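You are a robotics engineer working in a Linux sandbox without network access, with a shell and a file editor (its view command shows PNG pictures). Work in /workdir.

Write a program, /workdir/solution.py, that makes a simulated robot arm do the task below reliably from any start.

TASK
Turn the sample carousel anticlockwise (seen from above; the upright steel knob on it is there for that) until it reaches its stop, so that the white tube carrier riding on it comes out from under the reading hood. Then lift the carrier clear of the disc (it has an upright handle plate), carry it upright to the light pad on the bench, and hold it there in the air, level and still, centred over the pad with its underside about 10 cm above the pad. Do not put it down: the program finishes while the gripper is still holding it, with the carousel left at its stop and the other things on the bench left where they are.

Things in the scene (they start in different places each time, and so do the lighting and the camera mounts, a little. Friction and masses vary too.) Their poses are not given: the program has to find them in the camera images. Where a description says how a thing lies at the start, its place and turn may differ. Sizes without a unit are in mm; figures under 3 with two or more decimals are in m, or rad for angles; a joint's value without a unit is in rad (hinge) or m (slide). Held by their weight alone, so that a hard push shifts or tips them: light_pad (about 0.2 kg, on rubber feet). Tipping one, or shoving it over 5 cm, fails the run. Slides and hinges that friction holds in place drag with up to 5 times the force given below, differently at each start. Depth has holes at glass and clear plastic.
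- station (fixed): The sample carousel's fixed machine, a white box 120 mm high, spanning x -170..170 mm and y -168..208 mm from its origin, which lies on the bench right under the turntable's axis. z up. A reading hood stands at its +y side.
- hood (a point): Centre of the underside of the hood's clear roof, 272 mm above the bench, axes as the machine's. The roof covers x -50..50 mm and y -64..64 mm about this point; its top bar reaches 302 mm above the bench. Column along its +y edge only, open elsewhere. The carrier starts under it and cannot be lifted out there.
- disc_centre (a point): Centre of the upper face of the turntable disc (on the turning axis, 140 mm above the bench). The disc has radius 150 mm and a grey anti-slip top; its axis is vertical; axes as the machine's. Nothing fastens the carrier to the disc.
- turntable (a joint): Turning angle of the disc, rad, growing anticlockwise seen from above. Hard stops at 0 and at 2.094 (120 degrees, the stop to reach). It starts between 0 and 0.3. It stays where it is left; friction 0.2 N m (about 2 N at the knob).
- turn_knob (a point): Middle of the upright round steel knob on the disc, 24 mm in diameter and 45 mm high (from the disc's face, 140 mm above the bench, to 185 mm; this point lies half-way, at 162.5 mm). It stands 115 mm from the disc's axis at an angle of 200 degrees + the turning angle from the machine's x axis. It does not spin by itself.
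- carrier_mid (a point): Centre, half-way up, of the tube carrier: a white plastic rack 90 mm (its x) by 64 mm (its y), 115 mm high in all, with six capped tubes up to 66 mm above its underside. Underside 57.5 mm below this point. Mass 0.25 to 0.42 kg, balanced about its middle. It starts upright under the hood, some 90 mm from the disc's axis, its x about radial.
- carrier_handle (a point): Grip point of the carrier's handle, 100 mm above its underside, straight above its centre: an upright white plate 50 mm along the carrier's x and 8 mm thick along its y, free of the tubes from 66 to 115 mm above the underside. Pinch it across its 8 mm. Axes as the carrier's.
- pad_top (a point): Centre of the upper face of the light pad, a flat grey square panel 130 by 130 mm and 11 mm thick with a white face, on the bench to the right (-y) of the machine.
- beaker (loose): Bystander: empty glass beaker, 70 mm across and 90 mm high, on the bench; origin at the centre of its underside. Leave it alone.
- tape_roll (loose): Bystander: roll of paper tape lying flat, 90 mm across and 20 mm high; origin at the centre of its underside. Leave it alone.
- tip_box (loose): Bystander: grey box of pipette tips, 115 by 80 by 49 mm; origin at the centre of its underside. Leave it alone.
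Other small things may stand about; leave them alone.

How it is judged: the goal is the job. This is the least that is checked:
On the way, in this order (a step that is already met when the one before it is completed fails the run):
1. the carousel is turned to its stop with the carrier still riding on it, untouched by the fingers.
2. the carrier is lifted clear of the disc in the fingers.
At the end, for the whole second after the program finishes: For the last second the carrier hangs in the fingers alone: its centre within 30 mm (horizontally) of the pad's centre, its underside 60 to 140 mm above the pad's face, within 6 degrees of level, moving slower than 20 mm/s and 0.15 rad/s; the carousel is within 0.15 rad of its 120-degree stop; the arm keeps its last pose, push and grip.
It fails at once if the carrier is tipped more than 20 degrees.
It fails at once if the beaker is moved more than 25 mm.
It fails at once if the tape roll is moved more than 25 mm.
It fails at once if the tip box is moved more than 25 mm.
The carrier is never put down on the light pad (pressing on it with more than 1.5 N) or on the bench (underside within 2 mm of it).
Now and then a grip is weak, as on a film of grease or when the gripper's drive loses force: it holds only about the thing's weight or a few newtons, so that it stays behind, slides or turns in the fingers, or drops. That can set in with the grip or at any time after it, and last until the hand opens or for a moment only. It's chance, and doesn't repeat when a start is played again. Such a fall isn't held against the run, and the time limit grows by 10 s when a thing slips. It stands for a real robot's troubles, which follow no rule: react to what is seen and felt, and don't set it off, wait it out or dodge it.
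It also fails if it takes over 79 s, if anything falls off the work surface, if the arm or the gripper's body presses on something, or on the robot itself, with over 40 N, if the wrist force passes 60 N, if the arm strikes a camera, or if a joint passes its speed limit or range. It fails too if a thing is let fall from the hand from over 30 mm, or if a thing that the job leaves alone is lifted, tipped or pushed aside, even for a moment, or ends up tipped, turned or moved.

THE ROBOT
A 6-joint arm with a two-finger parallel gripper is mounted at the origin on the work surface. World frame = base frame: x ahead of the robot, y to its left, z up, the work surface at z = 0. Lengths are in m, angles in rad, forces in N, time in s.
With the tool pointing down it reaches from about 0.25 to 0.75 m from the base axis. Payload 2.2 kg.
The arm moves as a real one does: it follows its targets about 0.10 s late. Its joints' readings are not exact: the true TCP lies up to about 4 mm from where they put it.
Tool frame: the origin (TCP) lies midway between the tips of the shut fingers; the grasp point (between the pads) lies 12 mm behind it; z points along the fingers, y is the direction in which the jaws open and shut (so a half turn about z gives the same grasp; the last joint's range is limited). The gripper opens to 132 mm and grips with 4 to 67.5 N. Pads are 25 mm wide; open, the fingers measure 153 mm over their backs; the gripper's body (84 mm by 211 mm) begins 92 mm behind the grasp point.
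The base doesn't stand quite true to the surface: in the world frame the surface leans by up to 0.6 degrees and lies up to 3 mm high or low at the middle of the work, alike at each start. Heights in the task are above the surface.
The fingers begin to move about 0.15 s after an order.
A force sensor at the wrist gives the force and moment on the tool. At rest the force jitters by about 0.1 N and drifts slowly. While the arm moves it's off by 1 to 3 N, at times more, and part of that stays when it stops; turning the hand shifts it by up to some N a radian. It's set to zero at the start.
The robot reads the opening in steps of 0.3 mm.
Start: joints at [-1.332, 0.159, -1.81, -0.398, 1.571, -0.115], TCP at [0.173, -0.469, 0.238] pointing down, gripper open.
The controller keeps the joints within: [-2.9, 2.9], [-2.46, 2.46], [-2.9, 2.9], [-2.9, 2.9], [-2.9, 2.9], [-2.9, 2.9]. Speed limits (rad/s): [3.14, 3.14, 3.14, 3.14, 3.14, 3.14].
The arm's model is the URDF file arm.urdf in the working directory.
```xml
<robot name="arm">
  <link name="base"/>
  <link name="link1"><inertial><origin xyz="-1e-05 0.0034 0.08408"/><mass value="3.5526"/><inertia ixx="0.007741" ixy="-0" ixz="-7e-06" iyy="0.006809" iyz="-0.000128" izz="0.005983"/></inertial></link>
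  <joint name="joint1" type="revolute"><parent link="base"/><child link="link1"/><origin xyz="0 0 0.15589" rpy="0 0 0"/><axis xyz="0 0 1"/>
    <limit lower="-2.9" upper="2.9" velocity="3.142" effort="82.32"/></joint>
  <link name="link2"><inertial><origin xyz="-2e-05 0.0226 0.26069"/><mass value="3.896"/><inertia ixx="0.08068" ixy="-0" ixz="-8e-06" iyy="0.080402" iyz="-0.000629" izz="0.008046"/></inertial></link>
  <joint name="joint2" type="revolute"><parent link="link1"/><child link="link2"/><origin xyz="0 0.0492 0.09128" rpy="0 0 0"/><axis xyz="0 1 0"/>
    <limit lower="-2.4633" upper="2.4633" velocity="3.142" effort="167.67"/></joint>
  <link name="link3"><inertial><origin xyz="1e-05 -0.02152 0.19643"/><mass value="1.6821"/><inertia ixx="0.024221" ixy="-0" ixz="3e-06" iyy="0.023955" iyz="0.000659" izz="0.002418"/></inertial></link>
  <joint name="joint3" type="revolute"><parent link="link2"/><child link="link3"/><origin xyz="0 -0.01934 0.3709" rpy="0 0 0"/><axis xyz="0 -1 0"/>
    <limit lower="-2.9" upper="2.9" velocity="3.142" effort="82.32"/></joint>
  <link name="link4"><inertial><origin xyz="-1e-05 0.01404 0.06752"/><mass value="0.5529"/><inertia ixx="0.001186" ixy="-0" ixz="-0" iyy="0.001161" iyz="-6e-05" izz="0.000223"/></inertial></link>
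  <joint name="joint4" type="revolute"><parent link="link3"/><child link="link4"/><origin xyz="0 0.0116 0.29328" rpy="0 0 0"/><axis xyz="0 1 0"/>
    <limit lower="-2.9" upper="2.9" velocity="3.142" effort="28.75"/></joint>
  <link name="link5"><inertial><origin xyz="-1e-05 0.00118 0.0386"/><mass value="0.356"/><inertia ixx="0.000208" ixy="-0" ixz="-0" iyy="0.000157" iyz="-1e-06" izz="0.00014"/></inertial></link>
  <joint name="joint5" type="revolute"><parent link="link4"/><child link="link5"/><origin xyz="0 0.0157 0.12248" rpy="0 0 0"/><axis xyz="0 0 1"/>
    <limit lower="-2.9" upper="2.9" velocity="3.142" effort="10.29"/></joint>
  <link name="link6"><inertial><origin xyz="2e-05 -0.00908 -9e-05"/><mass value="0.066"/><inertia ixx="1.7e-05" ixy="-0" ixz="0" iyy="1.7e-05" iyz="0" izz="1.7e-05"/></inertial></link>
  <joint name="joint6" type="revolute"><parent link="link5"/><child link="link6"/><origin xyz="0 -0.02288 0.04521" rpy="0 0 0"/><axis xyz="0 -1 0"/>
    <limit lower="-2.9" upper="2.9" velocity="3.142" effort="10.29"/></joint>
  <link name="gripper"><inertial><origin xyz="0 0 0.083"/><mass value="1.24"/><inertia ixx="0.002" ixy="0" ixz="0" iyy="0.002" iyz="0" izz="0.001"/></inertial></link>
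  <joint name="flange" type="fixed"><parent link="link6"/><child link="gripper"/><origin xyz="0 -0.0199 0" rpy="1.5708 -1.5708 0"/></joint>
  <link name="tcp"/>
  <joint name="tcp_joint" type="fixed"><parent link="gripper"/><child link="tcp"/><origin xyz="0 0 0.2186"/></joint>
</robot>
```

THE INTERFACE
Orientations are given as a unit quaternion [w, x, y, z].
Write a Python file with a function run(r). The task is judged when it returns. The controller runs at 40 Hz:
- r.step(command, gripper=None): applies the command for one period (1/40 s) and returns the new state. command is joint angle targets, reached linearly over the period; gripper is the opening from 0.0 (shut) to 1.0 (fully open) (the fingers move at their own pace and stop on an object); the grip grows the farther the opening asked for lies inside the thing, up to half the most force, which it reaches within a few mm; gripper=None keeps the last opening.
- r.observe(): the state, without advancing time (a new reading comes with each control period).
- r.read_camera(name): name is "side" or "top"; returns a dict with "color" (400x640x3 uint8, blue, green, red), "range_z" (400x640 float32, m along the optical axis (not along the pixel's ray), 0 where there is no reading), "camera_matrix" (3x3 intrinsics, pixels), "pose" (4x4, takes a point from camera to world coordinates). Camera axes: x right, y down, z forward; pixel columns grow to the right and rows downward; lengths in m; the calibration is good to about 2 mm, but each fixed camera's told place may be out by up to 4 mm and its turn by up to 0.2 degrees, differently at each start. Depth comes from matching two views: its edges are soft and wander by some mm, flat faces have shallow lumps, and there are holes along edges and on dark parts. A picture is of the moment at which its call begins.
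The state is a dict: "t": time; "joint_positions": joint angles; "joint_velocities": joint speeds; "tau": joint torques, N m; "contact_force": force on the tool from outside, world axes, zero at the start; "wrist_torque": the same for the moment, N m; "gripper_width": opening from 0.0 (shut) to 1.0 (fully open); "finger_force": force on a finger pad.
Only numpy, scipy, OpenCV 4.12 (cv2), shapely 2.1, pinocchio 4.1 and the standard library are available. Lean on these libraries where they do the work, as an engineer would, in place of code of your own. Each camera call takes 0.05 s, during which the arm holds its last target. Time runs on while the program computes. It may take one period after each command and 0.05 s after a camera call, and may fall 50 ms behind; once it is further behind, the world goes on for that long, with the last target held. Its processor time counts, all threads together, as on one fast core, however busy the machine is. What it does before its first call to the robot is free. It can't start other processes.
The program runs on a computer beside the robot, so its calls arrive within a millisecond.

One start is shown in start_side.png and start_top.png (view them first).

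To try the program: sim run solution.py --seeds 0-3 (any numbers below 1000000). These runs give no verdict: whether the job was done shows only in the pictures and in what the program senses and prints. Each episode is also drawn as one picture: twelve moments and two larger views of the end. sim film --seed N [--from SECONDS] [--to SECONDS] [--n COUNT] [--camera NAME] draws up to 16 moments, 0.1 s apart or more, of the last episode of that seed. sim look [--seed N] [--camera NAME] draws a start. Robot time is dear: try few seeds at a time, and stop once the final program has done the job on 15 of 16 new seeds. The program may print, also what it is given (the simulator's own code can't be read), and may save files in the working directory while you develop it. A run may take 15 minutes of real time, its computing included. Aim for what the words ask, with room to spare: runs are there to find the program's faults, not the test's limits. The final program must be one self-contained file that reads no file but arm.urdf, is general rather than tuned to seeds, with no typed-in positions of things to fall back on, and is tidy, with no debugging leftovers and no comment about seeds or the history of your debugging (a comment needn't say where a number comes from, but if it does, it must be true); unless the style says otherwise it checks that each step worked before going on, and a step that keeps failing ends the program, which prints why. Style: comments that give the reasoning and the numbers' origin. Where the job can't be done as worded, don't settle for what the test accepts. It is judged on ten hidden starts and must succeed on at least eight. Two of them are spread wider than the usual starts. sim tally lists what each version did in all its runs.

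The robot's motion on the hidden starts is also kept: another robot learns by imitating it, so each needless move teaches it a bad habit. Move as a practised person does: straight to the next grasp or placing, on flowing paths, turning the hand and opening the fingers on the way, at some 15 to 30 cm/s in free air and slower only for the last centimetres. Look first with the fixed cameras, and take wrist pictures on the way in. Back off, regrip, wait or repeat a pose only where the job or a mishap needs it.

View /workdir/start_side.png

View /workdir/start_top.png

```bash
cd /workdir; ls -la; sim --help; sim run --help; sim look --help; sim film --help; nproc; python3 -c "import matplotlib; print(matplotlib.__version__)"
```

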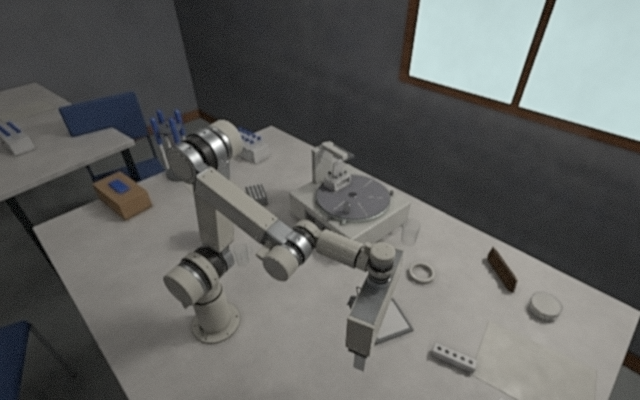

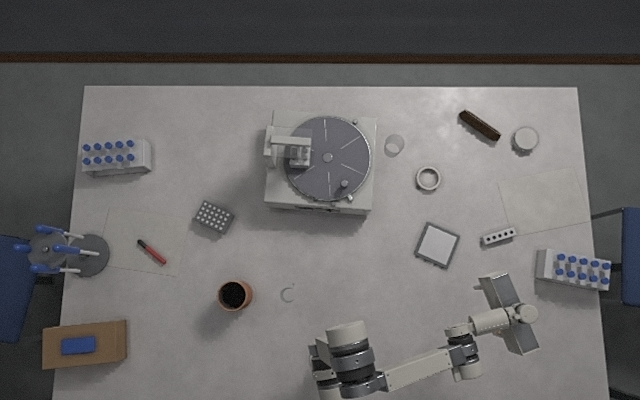

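```text
total 680
drwxr-xr-x  3 agent agent   4096 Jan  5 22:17 .
drwxr-xr-x 23 root  root    4096 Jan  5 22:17 ..
-rw-r--r--  1 agent agent   3021 Jan  1  1970 arm.urdf
drwxr-xr-x  2 agent agent   4096 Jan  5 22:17 pics
-rw-r--r--  1 agent agent 344111 Jan  1  1970 start_side.png
-rw-r--r--  1 agent agent 330013 Jan  1  1970 start_top.png
usage: sim [-h] {run,look,film,tally} ...

positional arguments:
  {run,look,film,tally}

options:
  -h, --help            show this help message and exit
usage: sim run [-h] [--seeds SEEDS] [--film] program

positional arguments:
  program

options:
  -h, --help     show this help message and exit
  --seeds SEEDS
  --film
usage: sim look [-h] [--seed SEED] [--camera CAMERA]

options:
  -h, --help       show this help message and exit
  --seed SEED
  --camera CAMERA
usage: sim film [-h] [--seed SEED] [--from START] [--to STOP] [--n N]
                [--camera CAMERA]

options:
  -h, --help       show this help message and exit
  --seed SEED
  --from START
  --to STOP
  --n N
  --camera CAMERA
4
Traceback (most recent call last):
  File "<string>", line 1, in <module>
    import matplotlib; print(matplotlib.__version__)
    ^^^^^^^^^^^^^^^^^
ModuleNotFoundError: No module named 'matplotlib'
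```

```bash
cd /workdir; mkdir -p data; cat > cap.py <<'E'
import numpy as np, pickle, time, os
def run(r):
    d={'s':r.observe()}
    d['top']=[r.read_camera('top') for _ in range(4)]
    d['side']=[r.read_camera('side') for _ in range(4)]
    k='%d'%(abs(d['top'][0]['pose'][0,3])*1e7)
    pickle.dump(d,open('data/c%s.pkl'%k,'wb'))
    print(k)
E
sim run cap.py --seeds 0-7; ls data pics
```

```text
seed 0: ran (1.7 s)
  peaks (forces smoothed over 0.04 s; joint_speed as a share of its limit): {'wrist_N': 0.18, 'joint_speed': 0.0}
  printed:
    2480590
seed 1: ran (1.7 s)
  peaks (forces smoothed over 0.04 s; joint_speed as a share of its limit): {'wrist_N': 0.18, 'joint_speed': 0.0}
  printed:
    2329966
seed 2: ran (1.7 s)
  peaks (forces smoothed over 0.04 s; joint_speed as a share of its limit): {'wrist_N': 0.18, 'joint_speed': 0.0}
  printed:
    2426685
seed 3: ran (1.7 s)
  peaks (forces smoothed over 0.04 s; joint_speed as a share of its limit): {'wrist_N': 0.18, 'joint_speed': 0.0}
  printed:
    2559293
seed 4: ran (1.7 s)
  peaks (forces smoothed over 0.04 s; joint_speed as a share of its limit): {'wrist_N': 0.18, 'joint_speed': 0.0}
  printed:
    2336369
seed 5: ran (1.7 s)
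  peaks (forces smoothed over 0.04 s; joint_speed as a share of its limit): {'wrist_N': 0.18, 'joint_speed': 0.0}
  printed:
    2419227
seed 6: ran (1.7 s)
  peaks (forces smoothed over 0.04 s; joint_speed as a share of its limit): {'wrist_N': 0.18, 'joint_speed': 0.0}
  printed:
    2699726
seed 7: ran (1.7 s)
  peaks (forces smoothed over 0.04 s; joint_speed as a share of its limit): {'wrist_N': 0.18, 'joint_speed': 0.0}
  printed:
    2303175
8 run
data:
c2303175.pkl
c2329966.pkl
c2336369.pkl
c2419227.pkl
c2426685.pkl
c2480590.pkl
c2559293.pkl
c2699726.pkl

pics:
```

```bash
cd /workdir; i=0; for k in 2480590 2329966 2426685 2559293 2336369 2419227 2699726 2303175; do mv data/c$k.pkl data/s$i.pkl; i=$((i+1)); done
cat > v.py <<'E'
import pickle,numpy as np,cv2
np.set_printoptions(precision=4,suppress=True)
ims=[]
for i in range(8):
    d=pickle.load(open(f'data/s{i}.pkl','rb'))
    ims.append(d['top'][0]['color'])
    if i<2:
        print(d['s'])
        for c in('top','side'): print(d[c][0]['pose'],d[c][0]['camera_matrix'])
cv2.imwrite('pics/all.png',np.vstack([np.hstack(ims[i:i+2]) for i in range(0,8,2)]))
d=pickle.load(open('data/s0.pkl','rb'))
rows=[]
for c,sl in(('top',np.s_[90:280,240:480]),('side',np.s_[110:300,240:480])):
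    f=d[c][0];K=f['camera_matrix'];T=f['pose'];z=f['range_z']
    v,u=np.mgrid[:400,:640]
    P=np.dstack([(u-K[0,2])/K[0,0]*z,(v-K[1,2])/K[1,1]*z,z])@T[:3,:3].T+T[:3,3]
    h=cv2.applyColorMap(np.clip((P[...,2]+.02)/.33*255,0,255).astype('u1'),cv2.COLORMAP_TURBO);h[z==0]=0
    rows.append(cv2.resize(np.hstack([f['color'][sl],h[sl]]),None,fx=3.5,fy=3.5,interpolation=cv2.INTER_NEAREST))
    dz=(d[c][1]['range_z']-z)[sl]; print(np.median(abs(dz)))
cv2.imwrite('pics/z.png',np.vstack(rows))
E
python3 v.py
```

View /workdir/pics/all.png

View /workdir/pics/z.png

```text
{'t': 0.0, 'joint_positions': array([-1.3316,  0.1594, -1.8106, -0.3971,  1.5708, -0.1146]), 'joint_velocities': array([ 0.0007, -0.0004, -0.002 , -0.0009, -0.0011, -0.0004]), 'tau': array([ -0.0758, -22.7169,  16.4442,  -3.0026,  -0.0131,   0.0056]), 'contact_force': array([0., 0., 0.]), 'wrist_torque': array([-0.    , -0.0005,  0.0003]), 'finger_force': 0.0, 'gripper_width': 0.9999320036264732}
[[-0.0059 -0.9845  0.1752  0.2481]
 [-1.      0.0072  0.0067  0.0108]
 [-0.0078 -0.1751 -0.9845  1.6862]
 [ 0.      0.      0.      1.    ]] [[469.3554   0.     325.8349]
 [  0.     469.3554 198.2231]
 [  0.       0.       1.    ]]
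[[ 0.7123 -0.4388  0.5478 -0.2185]
 [-0.7019 -0.4485  0.5533 -0.7251]
 [ 0.0029 -0.7786 -0.6275  1.0175]
 [ 0.      0.      0.      1.    ]] [[363.5545   0.     316.5402]
 [  0.     363.5545 204.9283]
 [  0.       0.       1.    ]]
{'t': 0.0, 'joint_positions': array([-1.3316,  0.1595, -1.8106, -0.3971,  1.5708, -0.1146]), 'joint_velocities': array([-0.0004,  0.0004, -0.0017, -0.0003,  0.002 ,  0.001 ]), 'tau': array([ -0.0728, -22.7354,  16.4512,  -3.0005,   0.0025,   0.0131]), 'contact_force': array([0., 0., 0.]), 'wrist_torque': array([0.0057, 0.0038, 0.0021]), 'finger_force': 0.0, 'gripper_width': 0.9999320036264732}
[[-0.0199 -0.9833  0.181   0.233 ]
 [-0.9997  0.0219  0.0091  0.0204]
 [-0.0129 -0.1808 -0.9834  1.7089]
 [ 0.      0.      0.      1.    ]] [[469.3554   0.     325.8349]
 [  0.     469.3554 198.2231]
 [  0.       0.       1.    ]]
[[ 0.6961 -0.4698  0.5429 -0.219 ]
 [-0.7175 -0.4282  0.5494 -0.7107]
 [-0.0256 -0.7719 -0.6352  1.0318]
 [ 0.      0.      0.      1.    ]] [[363.5545   0.     316.5402]
 [  0.     363.5545 204.9283]
 [  0.       0.       1.    ]]
0.0044097304
0.004666388
```

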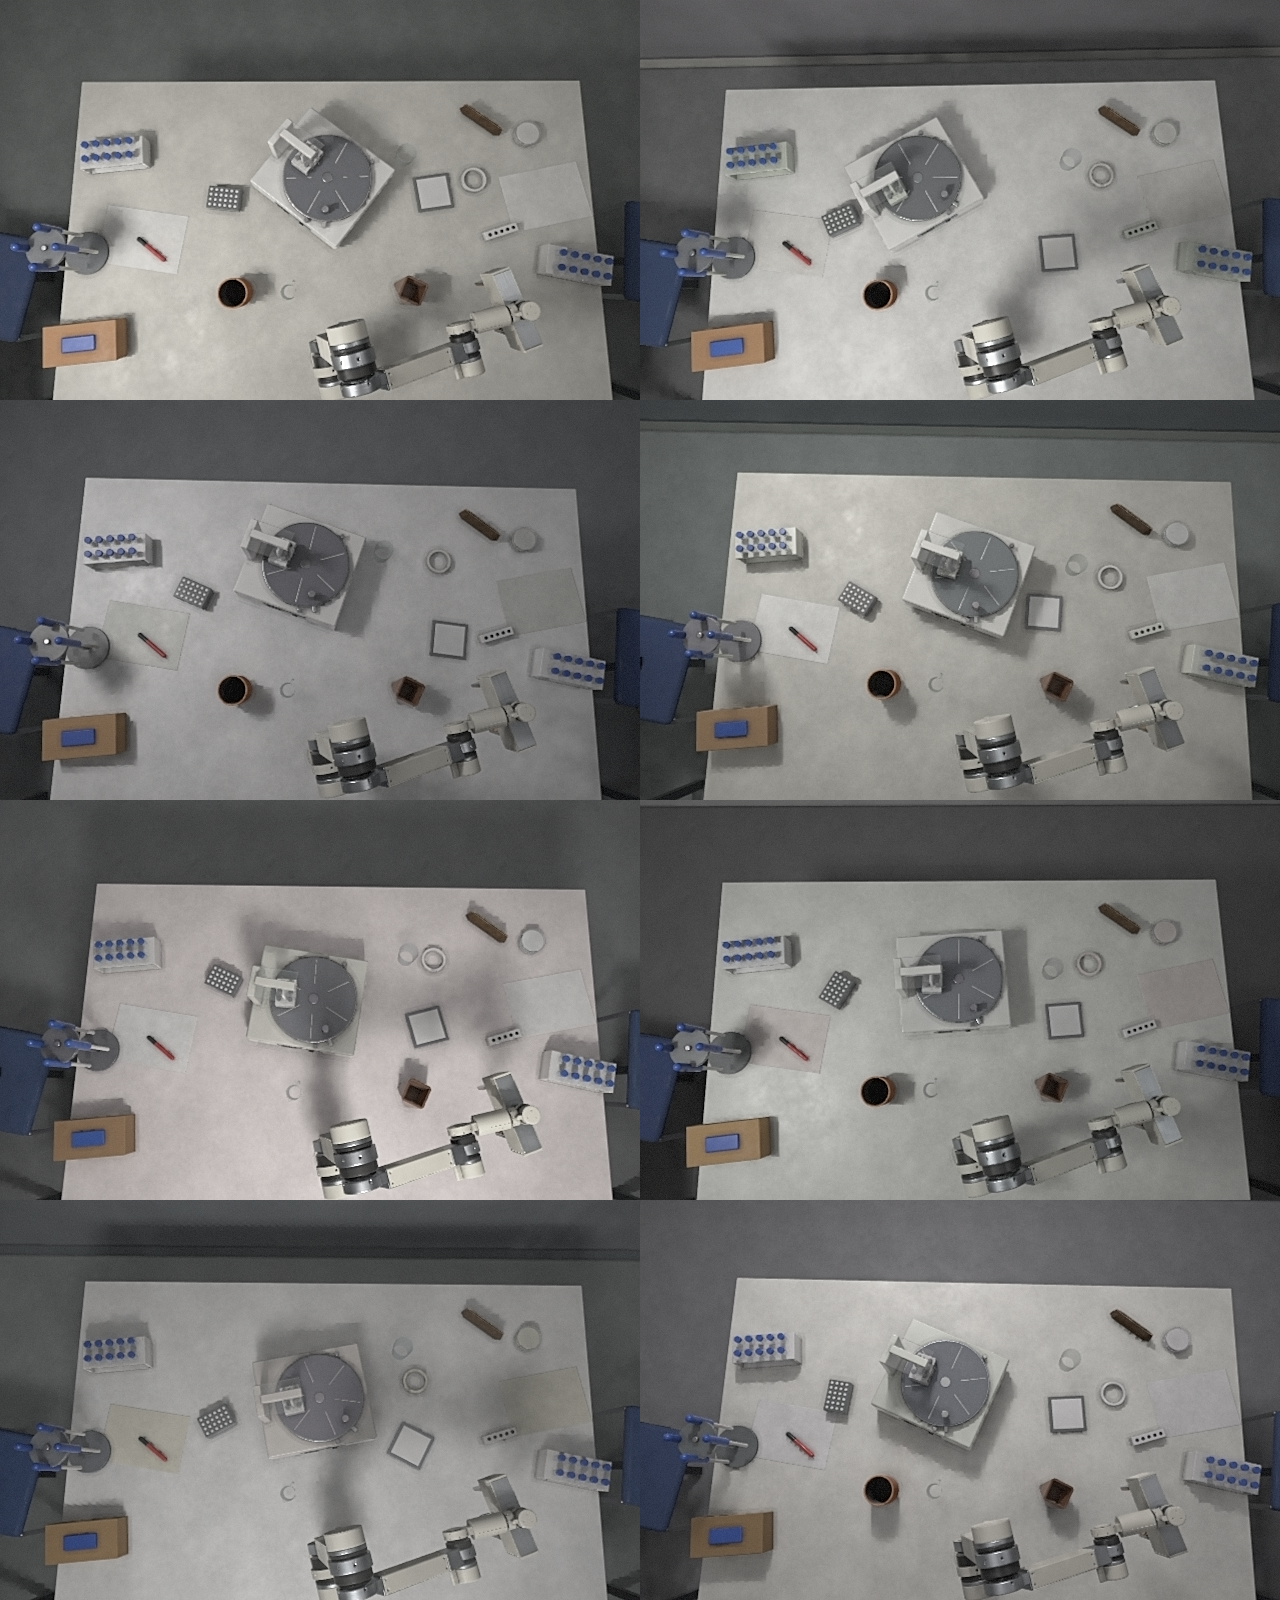

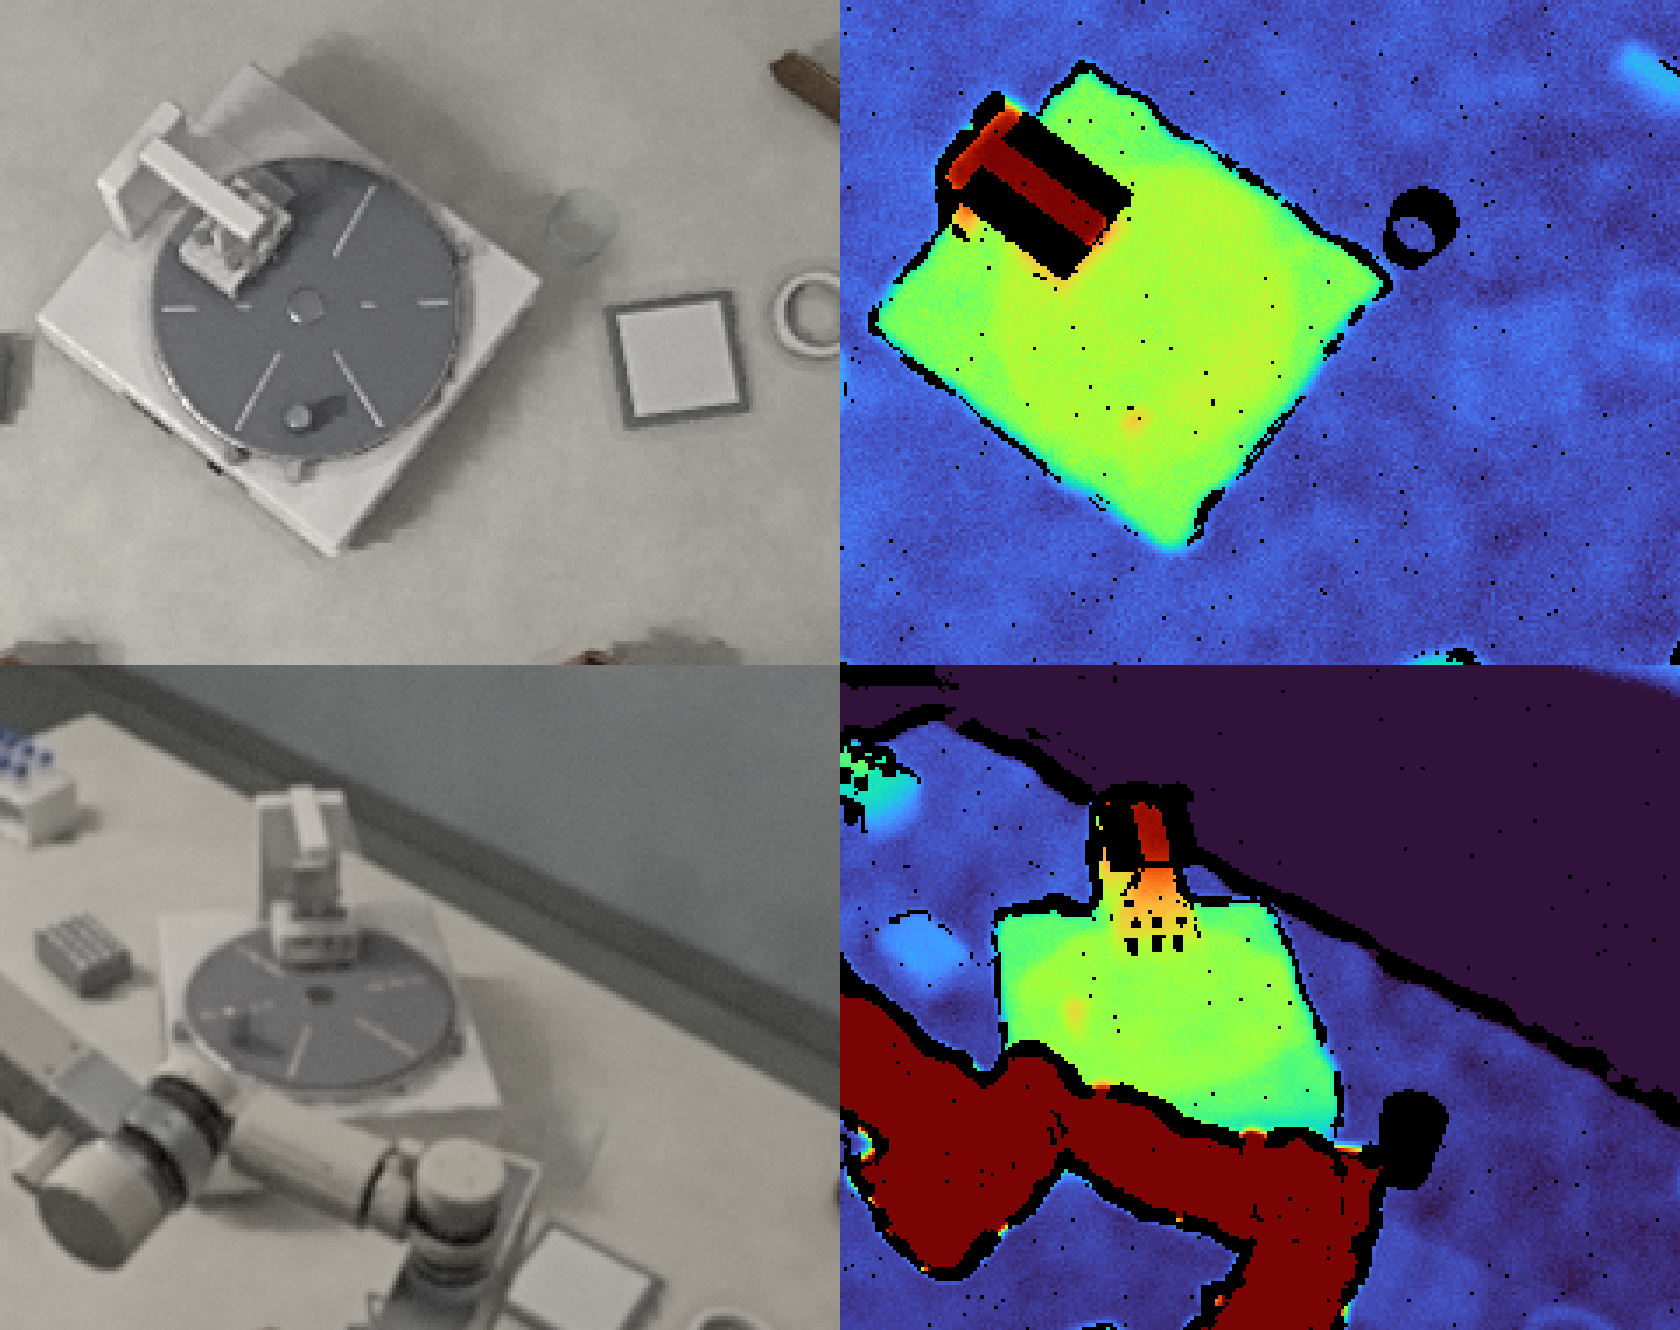

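```bash
cd /workdir; cat > v2.py <<'E'
import pickle,numpy as np,cv2
np.set_printoptions(precision=4,suppress=True)
def cloud(f,z):
    K=f['camera_matrix'];T=f['pose'];v,u=np.mgrid[:400,:640]
    return np.dstack([(u-K[0,2])/K[0,0]*z,(v-K[1,2])/K[1,1]*z,z])@T[:3,:3].T+T[:3,3]
def proj(f,P):
    K=f['camera_matrix'];T=f['pose'];c=(P-T[:3,3])@T[:3,:3]@K.T
    return (c[...,:2]/c[...,2:]).astype('f4')
A=[];B=[]
for i in range(8):
    d=pickle.load(open(f'data/s{i}.pkl','rb'))
    f=d['top'][0];P=cloud(f,f['range_z'])
    m=((abs(P[...,2]-.135)<.03)).astype('u1')
    n,l,st,ce=cv2.connectedComponentsWithStats(m);k=1+st[1:,4].argmax();c=P[l==k].mean(0)
    for cam in('top','side'):
        Q=cloud(d[cam][0],d[cam][0]['range_z']).reshape(-1,3);Q=Q[(abs(Q[:,2])<.03)&(Q[:,0]>.1)&(Q[:,0]<.9)&(abs(Q[:,1])<.6)]
        X=np.c_[Q[:,0]-.5,Q[:,1],np.ones(len(Q))];w=np.linalg.lstsq(X,Q[:,2],rcond=None)[0];print(i,cam,w,(X@w-Q[:,2]).std(),c)
    g=np.arange(200,-200,-1)*.001
    G=np.dstack([c[0]+g[:,None]+0*g,c[1]+.02+g+0*g[:,None],np.full((400,400),.14)])
    for cam,L in(('top',A),('side',B)):
        im=np.mean([x['color'] for x in d[cam]],0).astype('f4')
        L.append(np.clip(cv2.remap(im,proj(d[cam][0],G),None,cv2.INTER_CUBIC)*1.3,0,255).astype('u1'))
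cv2.imwrite('pics/z.png',np.vstack([np.hstack(L[i:i+4]) for L in(A,B) for i in(0,4)]))
E
python3 v2.py; sim look --seed 0; sim look --seed 0 --camera x
```

View /workdir/pics/z.png

```text
0 top [0.0029 0.0079 0.0115] 0.005889817103192996 [0.5831 0.0255 0.142 ]
0 side [0.0011 0.0119 0.0013] 0.00626080224035333 [0.5831 0.0255 0.142 ]
1 top [-0.0005  0.0117  0.0002] 0.00678464194886683 [0.5812 0.1965 0.1328]
1 side [ 0.0018  0.0085 -0.0004] 0.005634413734965592 [0.5812 0.1965 0.1328]
2 top [0.0043 0.0079 0.0074] 0.006382602774474892 [0.6302 0.0997 0.1385]
2 side [0.0057 0.0095 0.0017] 0.006312947479751357 [0.6302 0.0997 0.1385]
3 top [0.0003 0.0053 0.0152] 0.00575095330792672 [0.5761 0.025  0.1453]
3 side [0.0033 0.0062 0.0044] 0.005377876206545661 [0.5761 0.025  0.1453]
4 top [ 0.0003  0.0058 -0.0007] 0.006735527650406209 [0.5106 0.0853 0.1313]
4 side [ 0.0017  0.011  -0.0013] 0.006284485531530759 [0.5106 0.0853 0.1313]
5 top [ 0.0021  0.0076 -0.0131] 0.008109518820655416 [0.5696 0.0552 0.1223]
5 side [0.0043 0.0102 0.013 ] 0.00443580632553229 [0.5696 0.0552 0.1223]
6 top [-0.0001  0.004   0.0094] 0.005916907576861452 [0.5167 0.04   0.1393]
6 side [ 0.0055  0.0093 -0.0011] 0.005709139341608776 [0.5167 0.04   0.1393]
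7 top [ 0.0026  0.0071 -0.0013] 0.0068073794560034664 [0.5627 0.1234 0.1309]
7 side [0.0031 0.0096 0.0046] 0.005653361204583918 [0.5627 0.1234 0.1309]
picture: /workdir/pics/look_1.png
refused: cameras: side, top
```

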